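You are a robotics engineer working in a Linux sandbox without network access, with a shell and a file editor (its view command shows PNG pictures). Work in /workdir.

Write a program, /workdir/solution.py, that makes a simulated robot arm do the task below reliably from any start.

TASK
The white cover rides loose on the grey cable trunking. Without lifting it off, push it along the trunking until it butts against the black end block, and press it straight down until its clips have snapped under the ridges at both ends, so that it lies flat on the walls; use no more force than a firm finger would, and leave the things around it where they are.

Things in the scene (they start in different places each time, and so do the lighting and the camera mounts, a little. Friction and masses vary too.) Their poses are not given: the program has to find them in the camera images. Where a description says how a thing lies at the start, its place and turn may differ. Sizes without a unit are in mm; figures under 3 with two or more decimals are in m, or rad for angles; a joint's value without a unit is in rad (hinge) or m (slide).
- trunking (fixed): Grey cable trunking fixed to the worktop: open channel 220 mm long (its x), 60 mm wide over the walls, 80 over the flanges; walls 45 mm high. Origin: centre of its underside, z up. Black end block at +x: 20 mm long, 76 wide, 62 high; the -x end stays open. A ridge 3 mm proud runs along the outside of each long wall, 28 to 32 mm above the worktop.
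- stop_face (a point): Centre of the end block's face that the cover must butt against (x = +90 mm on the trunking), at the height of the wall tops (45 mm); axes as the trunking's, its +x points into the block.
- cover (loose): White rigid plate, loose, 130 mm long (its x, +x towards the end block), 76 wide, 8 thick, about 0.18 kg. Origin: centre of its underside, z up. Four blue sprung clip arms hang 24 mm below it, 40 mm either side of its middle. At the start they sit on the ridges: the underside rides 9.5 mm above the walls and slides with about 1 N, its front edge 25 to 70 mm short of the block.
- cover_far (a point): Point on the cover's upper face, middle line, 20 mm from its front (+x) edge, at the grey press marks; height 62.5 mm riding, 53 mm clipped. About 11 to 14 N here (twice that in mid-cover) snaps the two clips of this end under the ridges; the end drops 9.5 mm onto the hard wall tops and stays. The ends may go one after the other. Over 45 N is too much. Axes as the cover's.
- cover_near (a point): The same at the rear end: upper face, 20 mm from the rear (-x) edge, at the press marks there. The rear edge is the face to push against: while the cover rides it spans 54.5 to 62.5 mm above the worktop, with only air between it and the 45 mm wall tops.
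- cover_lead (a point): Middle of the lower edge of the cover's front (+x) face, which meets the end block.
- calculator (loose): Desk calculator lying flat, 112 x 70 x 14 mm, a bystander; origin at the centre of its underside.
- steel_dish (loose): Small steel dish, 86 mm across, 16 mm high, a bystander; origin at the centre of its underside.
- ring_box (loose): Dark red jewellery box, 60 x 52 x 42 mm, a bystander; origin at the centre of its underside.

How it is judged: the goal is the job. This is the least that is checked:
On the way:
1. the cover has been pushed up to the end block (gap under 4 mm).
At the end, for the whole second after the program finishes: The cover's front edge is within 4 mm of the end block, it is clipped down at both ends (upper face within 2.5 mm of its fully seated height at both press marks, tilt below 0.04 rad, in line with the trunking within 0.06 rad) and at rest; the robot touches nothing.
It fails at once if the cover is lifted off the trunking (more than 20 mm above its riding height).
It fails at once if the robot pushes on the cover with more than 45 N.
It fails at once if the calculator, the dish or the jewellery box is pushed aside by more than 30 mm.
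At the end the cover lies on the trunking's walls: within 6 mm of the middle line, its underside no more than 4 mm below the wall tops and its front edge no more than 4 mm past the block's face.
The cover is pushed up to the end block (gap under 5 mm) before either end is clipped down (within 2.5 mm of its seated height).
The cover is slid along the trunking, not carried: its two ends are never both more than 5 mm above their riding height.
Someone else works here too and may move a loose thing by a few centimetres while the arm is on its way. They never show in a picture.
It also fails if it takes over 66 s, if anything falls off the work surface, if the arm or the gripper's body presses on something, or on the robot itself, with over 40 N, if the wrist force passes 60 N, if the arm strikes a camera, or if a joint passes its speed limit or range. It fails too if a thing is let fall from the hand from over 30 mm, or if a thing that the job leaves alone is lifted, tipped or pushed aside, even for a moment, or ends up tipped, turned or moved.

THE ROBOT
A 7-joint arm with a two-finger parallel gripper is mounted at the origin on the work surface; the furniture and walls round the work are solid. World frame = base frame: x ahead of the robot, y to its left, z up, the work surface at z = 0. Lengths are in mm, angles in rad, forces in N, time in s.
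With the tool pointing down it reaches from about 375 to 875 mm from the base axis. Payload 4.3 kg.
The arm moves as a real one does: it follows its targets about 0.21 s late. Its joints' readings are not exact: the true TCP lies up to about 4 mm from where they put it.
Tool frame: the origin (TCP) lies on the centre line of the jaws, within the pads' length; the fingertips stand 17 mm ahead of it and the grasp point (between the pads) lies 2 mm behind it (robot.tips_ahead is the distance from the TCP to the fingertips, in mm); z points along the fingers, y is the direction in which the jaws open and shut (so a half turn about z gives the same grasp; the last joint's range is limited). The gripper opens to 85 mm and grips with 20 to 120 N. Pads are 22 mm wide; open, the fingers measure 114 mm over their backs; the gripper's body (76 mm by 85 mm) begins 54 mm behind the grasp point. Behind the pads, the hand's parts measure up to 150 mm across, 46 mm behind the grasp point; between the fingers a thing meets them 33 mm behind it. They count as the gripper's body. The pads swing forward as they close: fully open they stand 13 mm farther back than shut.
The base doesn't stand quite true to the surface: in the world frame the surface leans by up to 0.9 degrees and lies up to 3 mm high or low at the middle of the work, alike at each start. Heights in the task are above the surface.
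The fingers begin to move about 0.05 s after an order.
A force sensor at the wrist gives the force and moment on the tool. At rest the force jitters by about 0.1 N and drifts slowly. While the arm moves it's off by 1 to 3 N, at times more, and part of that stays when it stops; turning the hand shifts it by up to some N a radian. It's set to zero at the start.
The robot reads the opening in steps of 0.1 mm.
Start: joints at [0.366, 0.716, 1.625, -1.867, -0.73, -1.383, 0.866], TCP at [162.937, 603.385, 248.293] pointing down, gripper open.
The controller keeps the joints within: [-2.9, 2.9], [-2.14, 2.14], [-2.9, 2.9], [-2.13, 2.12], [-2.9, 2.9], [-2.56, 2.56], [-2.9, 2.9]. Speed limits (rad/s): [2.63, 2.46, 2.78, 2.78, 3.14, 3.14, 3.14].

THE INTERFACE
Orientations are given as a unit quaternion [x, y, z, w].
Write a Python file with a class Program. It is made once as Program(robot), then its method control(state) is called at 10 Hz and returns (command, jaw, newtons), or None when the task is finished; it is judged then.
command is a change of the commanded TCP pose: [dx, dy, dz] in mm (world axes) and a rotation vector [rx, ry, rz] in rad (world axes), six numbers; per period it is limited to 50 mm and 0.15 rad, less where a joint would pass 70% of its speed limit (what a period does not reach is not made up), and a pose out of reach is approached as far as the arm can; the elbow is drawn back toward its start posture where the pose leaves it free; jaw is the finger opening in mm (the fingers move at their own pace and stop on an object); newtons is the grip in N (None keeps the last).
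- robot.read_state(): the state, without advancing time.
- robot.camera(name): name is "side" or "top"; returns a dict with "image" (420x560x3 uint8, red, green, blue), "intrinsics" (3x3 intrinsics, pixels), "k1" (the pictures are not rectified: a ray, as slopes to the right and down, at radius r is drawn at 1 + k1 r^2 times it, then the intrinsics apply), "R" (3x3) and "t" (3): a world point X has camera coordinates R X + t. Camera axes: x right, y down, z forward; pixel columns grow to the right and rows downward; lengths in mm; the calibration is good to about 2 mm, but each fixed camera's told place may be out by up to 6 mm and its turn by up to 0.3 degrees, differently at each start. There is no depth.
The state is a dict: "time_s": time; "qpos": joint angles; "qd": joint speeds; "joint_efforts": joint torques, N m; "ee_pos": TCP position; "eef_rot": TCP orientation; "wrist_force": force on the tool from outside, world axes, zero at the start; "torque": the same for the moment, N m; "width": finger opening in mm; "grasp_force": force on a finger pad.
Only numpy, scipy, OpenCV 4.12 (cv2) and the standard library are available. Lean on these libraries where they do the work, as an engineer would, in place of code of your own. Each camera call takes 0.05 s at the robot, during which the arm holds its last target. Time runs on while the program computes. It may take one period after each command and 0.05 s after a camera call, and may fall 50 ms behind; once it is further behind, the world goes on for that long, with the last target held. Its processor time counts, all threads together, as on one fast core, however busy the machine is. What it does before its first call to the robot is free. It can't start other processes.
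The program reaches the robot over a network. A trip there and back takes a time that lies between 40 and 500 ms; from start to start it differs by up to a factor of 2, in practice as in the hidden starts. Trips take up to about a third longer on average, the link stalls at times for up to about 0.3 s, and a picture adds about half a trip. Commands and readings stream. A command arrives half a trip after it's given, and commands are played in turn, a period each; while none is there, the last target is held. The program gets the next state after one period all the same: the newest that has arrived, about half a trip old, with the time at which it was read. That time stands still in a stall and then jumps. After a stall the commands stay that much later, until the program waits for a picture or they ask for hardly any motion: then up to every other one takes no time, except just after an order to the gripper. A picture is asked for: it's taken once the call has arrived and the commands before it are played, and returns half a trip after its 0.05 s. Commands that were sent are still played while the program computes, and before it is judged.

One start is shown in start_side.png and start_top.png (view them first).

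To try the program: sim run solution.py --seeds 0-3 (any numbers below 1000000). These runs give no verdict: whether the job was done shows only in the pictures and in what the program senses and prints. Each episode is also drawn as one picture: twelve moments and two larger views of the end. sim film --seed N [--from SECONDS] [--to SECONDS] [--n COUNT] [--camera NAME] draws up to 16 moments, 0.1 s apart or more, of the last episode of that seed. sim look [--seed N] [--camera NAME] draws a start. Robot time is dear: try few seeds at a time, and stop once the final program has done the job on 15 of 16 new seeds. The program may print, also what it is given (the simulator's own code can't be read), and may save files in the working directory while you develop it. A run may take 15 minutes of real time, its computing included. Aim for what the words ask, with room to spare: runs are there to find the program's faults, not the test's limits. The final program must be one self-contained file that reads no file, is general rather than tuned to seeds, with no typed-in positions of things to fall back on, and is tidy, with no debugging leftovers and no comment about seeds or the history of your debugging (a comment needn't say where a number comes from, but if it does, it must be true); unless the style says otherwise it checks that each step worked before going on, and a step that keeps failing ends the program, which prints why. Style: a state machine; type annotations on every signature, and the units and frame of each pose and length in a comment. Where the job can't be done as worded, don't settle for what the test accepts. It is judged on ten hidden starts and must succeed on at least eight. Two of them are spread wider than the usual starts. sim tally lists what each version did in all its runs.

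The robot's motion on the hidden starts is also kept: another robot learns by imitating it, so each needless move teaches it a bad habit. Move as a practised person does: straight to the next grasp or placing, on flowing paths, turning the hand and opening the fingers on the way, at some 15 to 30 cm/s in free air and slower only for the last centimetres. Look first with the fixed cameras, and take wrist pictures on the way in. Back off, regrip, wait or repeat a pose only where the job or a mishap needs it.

View /workdir/start_side.png

View /workdir/start_top.png

```bash
cd /workdir; ls -la; sim --help; sim run --help; sim look --help; sim film --help; nproc; python3 -c "import cv2, scipy; print(cv2.__version__, scipy.__version__)"
```

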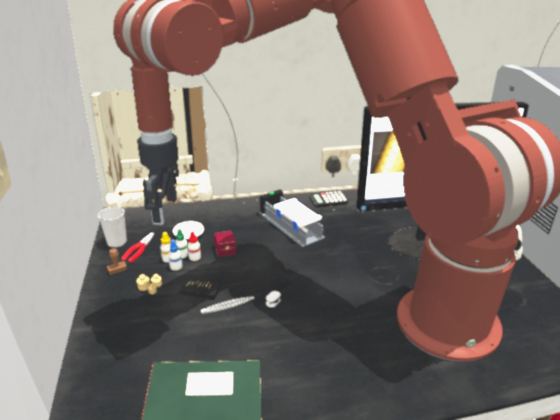

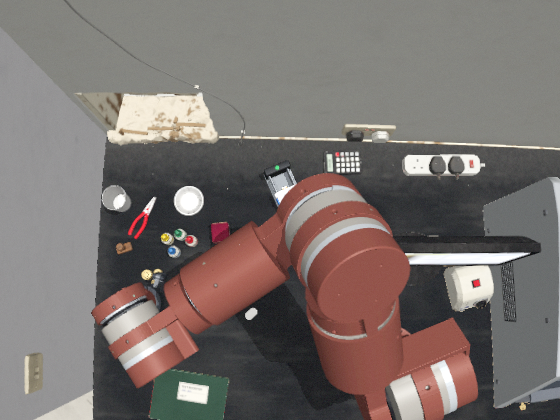

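```text
total 636
drwxr-xr-x  3 agent agent   4096 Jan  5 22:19 .
drwxr-xr-x 23 root  root    4096 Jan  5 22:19 ..
drwxr-xr-x  2 agent agent   4096 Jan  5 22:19 pics
-rw-r--r--  1 agent agent 277301 Jan  1  1970 start_side.png
-rw-r--r--  1 agent agent 357478 Jan  1  1970 start_top.png
usage: sim [-h] {run,look,film,tally} ...

positional arguments:
  {run,look,film,tally}

options:
  -h, --help            show this help message and exit
usage: sim run [-h] [--seeds SEEDS] [--film] program

positional arguments:
  program

options:
  -h, --help     show this help message and exit
  --seeds SEEDS
  --film
usage: sim look [-h] [--seed SEED] [--camera CAMERA]

options:
  -h, --help       show this help message and exit
  --seed SEED
  --camera CAMERA
usage: sim film [-h] [--seed SEED] [--from START] [--to STOP] [--n N]
                [--camera CAMERA]

options:
  -h, --help       show this help message and exit
  --seed SEED
  --from START
  --to STOP
  --n N
  --camera CAMERA
4
4.12.0 1.16.1
```

```bash
cd /workdir; for s in 0 1 2 3 4 5; do sim look --seed $s; done; ls pics; sim look --seed 1 --camera top; ls -la pics; sim tally
```

```text
picture: /workdir/pics/look_1.png
picture: /workdir/pics/look_2.png
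picture: /workdir/pics/look_3.png
picture: /workdir/pics/look_4.png
picture: /workdir/pics/look_5.png
picture: /workdir/pics/look_6.png
look_1.png
look_2.png
look_3.png
look_4.png
look_5.png
look_6.png
picture: /workdir/pics/look_7.png
total 2004
drwxr-xr-x 2 agent agent   4096 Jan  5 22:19 .
drwxr-xr-x 3 agent agent   4096 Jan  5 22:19 ..
-rw-r--r-- 1 agent agent 277866 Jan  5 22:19 look_1.png
-rw-r--r-- 1 agent agent 278928 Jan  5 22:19 look_2.png
-rw-r--r-- 1 agent agent 282274 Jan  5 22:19 look_3.png
-rw-r--r-- 1 agent agent 275679 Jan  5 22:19 look_4.png
-rw-r--r-- 1 agent agent 277829 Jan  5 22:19 look_5.png
-rw-r--r-- 1 agent agent 280856 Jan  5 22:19 look_6.png
-rw-r--r-- 1 agent agent 356624 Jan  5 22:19 look_7.png
no runs yet
```

```bash
cd /workdir; for s in 0 2 3 4 5; do sim look --seed $s --camera top; done; python3 -c "
import cv2,numpy as np
I=[cv2.imread(f'pics/look_{i}.png') for i in range(1,13)]
print(I[0].shape)
cv2.imwrite('a.png',np.vstack([np.hstack(I[:3]),np.hstack(I[3:6])]))
cv2.imwrite('b.png',np.vstack([np.hstack([I[7],I[6],I[8]]),np.hstack(I[9:12])]))
"
```

View /workdir/a.png

View /workdir/b.png

```text
picture: /workdir/pics/look_8.png
picture: /workdir/pics/look_9.png
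picture: /workdir/pics/look_10.png
picture: /workdir/pics/look_11.png
picture: /workdir/pics/look_12.png
(420, 560, 3)
```

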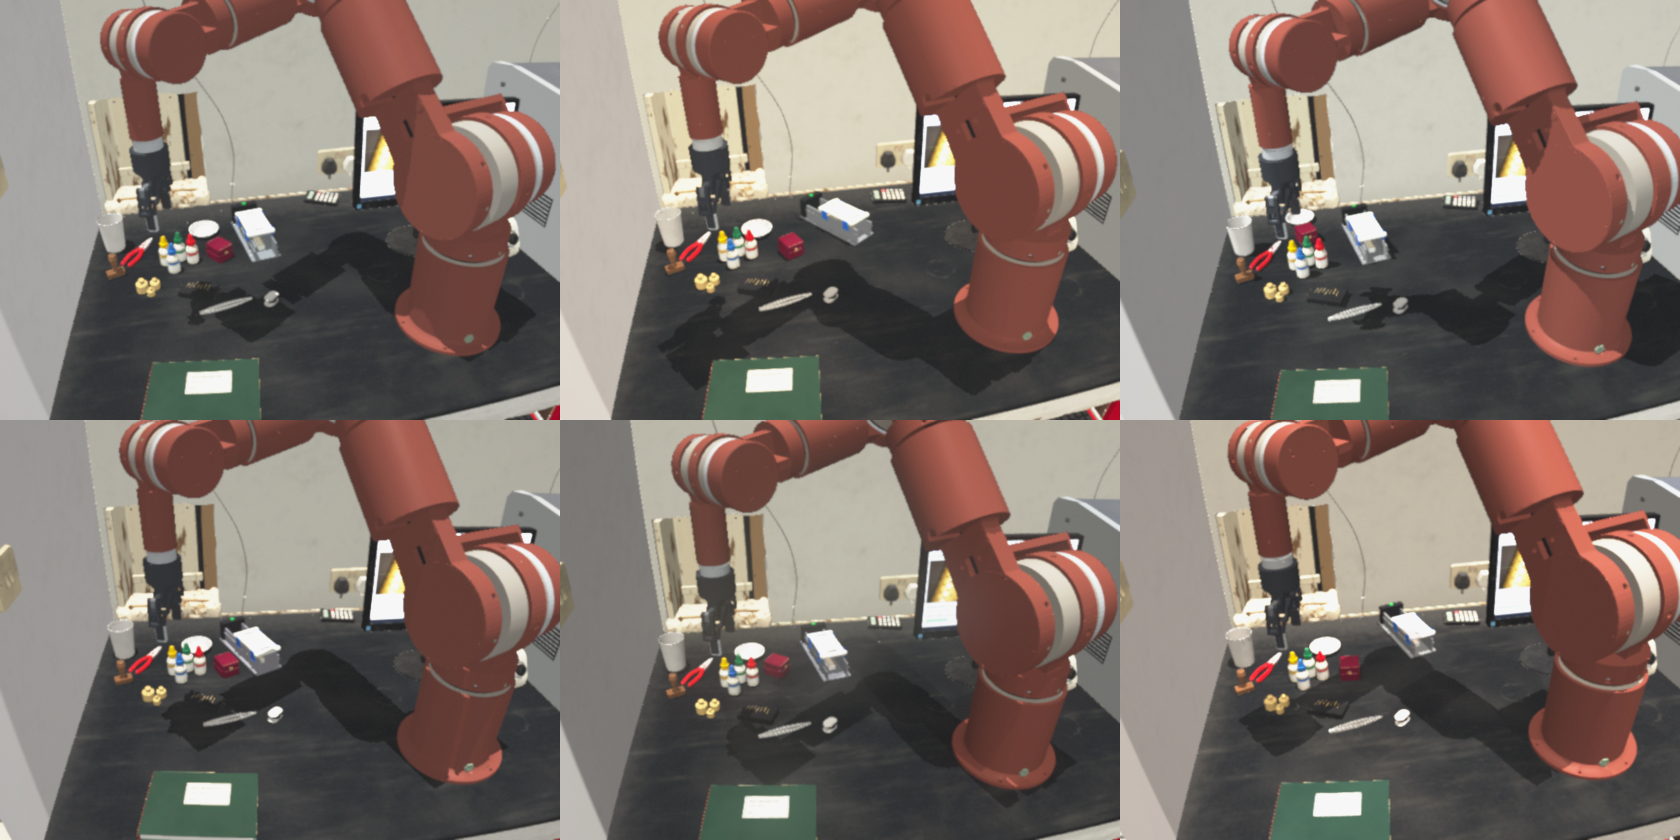

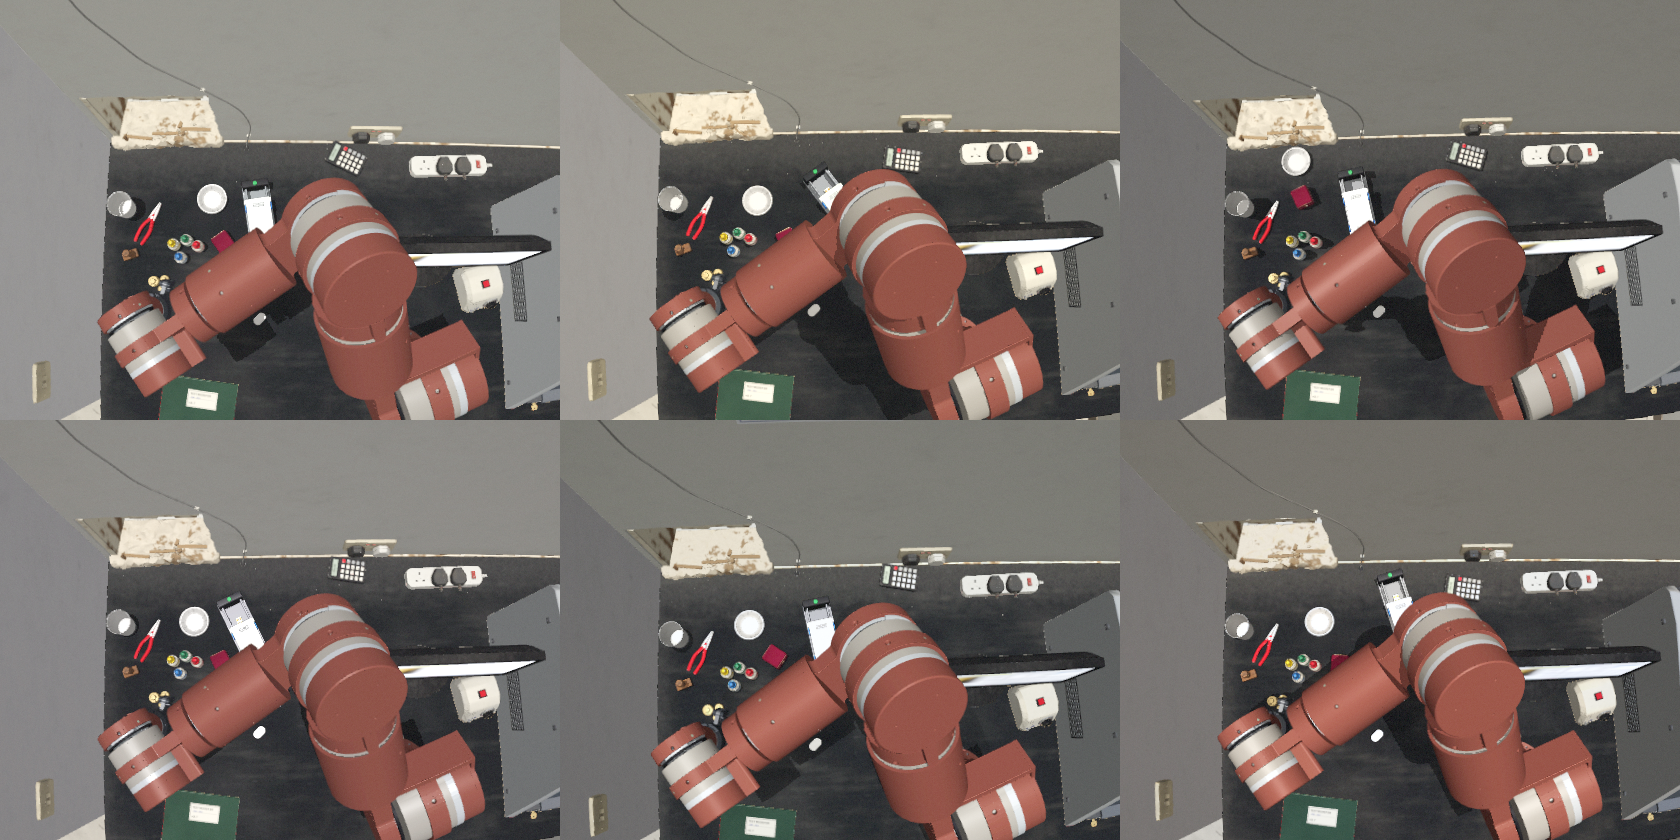

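```bash
cd /workdir; mkdir -p data; cat > probe.py <<'E'
import pickle, time, numpy as np
class Program:
    def __init__(s, robot):
        s.r=robot
    def control(s, st):
        d={n:s.r.camera(n) for n in ("side","top")}
        d['st']=st
        print(st); print(s.r.read_state()['time_s'], s.r.tips_ahead, [a for a in dir(s.r) if a[0]!='_'])
        for n in ("side","top"):
            c=d[n]; print(n,{k:v for k,v in c.items() if k!='image'}, -np.array(c['R']).T@c['t'])
        pickle.dump(d,open(f"data/p_{time.time():.2f}.pkl","wb"))
        return None
E
time sim run probe.py --seeds 0-1; ls data pics
```

```text
seed 0: ran (1.76 s)
  peaks (forces smoothed over 0.04 s; joint_speed as a share of its limit): {'wrist_N': 0.03, 'joint_speed': 0.0}
  printed:
    {'time_s': 0.0, 'qpos': array([ 0.36557525,  0.71620256,  1.62437088, -1.86706958, -0.72986152,
           -1.38337258,  0.86595446]), 'qd': array([-1.75240624e-03, -8.78840843e-04, -1.55168694e-03, -6.45725205e-05,
            1.04295754e-03,  2.47663050e-03,  1.99202145e-04]), 'joint_efforts': array([-4.74862182e-01, -8.76912082e+01,  2.62636308e+01,  2.91261923e+01,
           -1.65728816e+00, -4.73080833e-02,  2.24473906e-02]), 'ee_pos': array([162.95743207, 603.16761212, 247.92994923]), 'eef_rot': array([ 7.93971368e-01,  6.07955032e-01, -3.60843047e-04,  1.20166636e-04]), 'wrist_force': array([0., 0., 0.]), 'torque': array([-0.00284897, -0.00184282, -0.00428531]), 'grasp_force': 0.0, 'width': 85.36}
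    0.4 17.0 ['PlanningError', 'camera', 'read_state', 'tips_ahead']
    side {'intrinsics': array([[464.81496869,   0.        , 277.07359394],
           [  0.        , 464.81496869, 207.81686047],
           [  0.        ,   0.        ,   1.        ]]), 'k1': -0.13207153926515683, 'R': array([[-0.18230752, -0.98298788, -0.02233391],
           [-0.48107937,  0.10898622, -0.86987622],
           [ 0.85751187, -0.14784059, -0.4927642 ]]), 't': array([ 385.47527064,  238.94724808, 1022.61212366])} [-691.67439912  504.05914432  720.37034345]
    top {'intrinsics': array([[563.34887053,   0.        , 274.44490074],
           [  0.        , 563.34887053, 201.70474318],
           [  0.        ,   0.        ,   1.        ]]), 'k1': -0.2339913981804832, 'R': array([[ 0.00259688, -0.99999246, -0.00288729],
           [-0.98481497, -0.00205624, -0.17359509],
           [ 0.17358784,  0.00329425, -0.98481288]]), 't': array([ 336.34834883,  471.5833253 , 1557.47792569])} [ 193.18962863  332.18477798 1616.66000573]
seed 1: ran (1.75 s)
  peaks (forces smoothed over 0.04 s; joint_speed as a share of its limit): {'wrist_N': 0.03, 'joint_speed': 0.0}
  printed:
    {'time_s': 0.0, 'qpos': array([ 0.36561028,  0.71623466,  1.62432203, -1.86710444, -0.72985162,
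           -1.38327993,  0.86588522]), 'qd': array([-0.00148908, -0.00021009,  0.0018839 ,  0.00149325,  0.001269  ,
            0.00110977,  0.0007151 ]), 'joint_efforts': array([-4.71593454e-01, -8.76668857e+01,  2.62753234e+01,  2.91551454e+01,
           -1.63562204e+00, -3.79665632e-02,  2.20665667e-02]), 'ee_pos': array([162.92775636, 603.17222079, 247.89453142]), 'eef_rot': array([ 7.93944496e-01,  6.07990114e-01, -3.86095780e-04,  9.73176665e-05]), 'wrist_force': array([0., 0., 0.]), 'torque': array([ 0.00422879, -0.00967527,  0.00286253]), 'grasp_force': 0.0, 'width': 85.36}
    0.4 17.0 ['PlanningError', 'camera', 'read_state', 'tips_ahead']
    side {'intrinsics': array([[464.81496869,   0.        , 277.07359394],
           [  0.        , 464.81496869, 207.81686047],
           [  0.        ,   0.        ,   1.        ]]), 'k1': -0.13207153926515683, 'R': array([[-0.19195951, -0.98133476, -0.01156041],
           [-0.50548588,  0.10896149, -0.85592723],
           [ 0.84121077, -0.15845975, -0.51696706]]), 't': array([ 378.64054289,  240.26220287, 1032.07718847])} [-674.06164485  508.93648669  743.57411283]
    top {'intrinsics': array([[563.34887053,   0.        , 274.44490074],
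           [  0.        , 563.34887053, 201.70474318],
           [  0.        ,   0.        ,   1.        ]]), 'k1': -0.2339913981804832, 'R': array([[-1.90955559e-02, -9.99813578e-01, -2.85829272e-03],
           [-9.87999199e-01,  1.93080195e-02, -1.53247457e-01],
           [ 1.53274077e-01, -1.02354471e-04, -9.88183711e-01]]), 't': array([ 329.74905339,  431.49031989, 1563.53179088])} [ 192.95994047  321.51639174 1612.12396132]
2 run
data:
p_1799187821.25.pkl
p_1799187821.29.pkl

pics:
look_1.png
look_10.png
look_11.png
look_12.png
look_2.png
look_3.png
look_4.png
look_5.png
look_6.png
look_7.png
look_8.png
look_9.png

real	0m2.951s
user	0m0.022s
sys	0m0.007s
```

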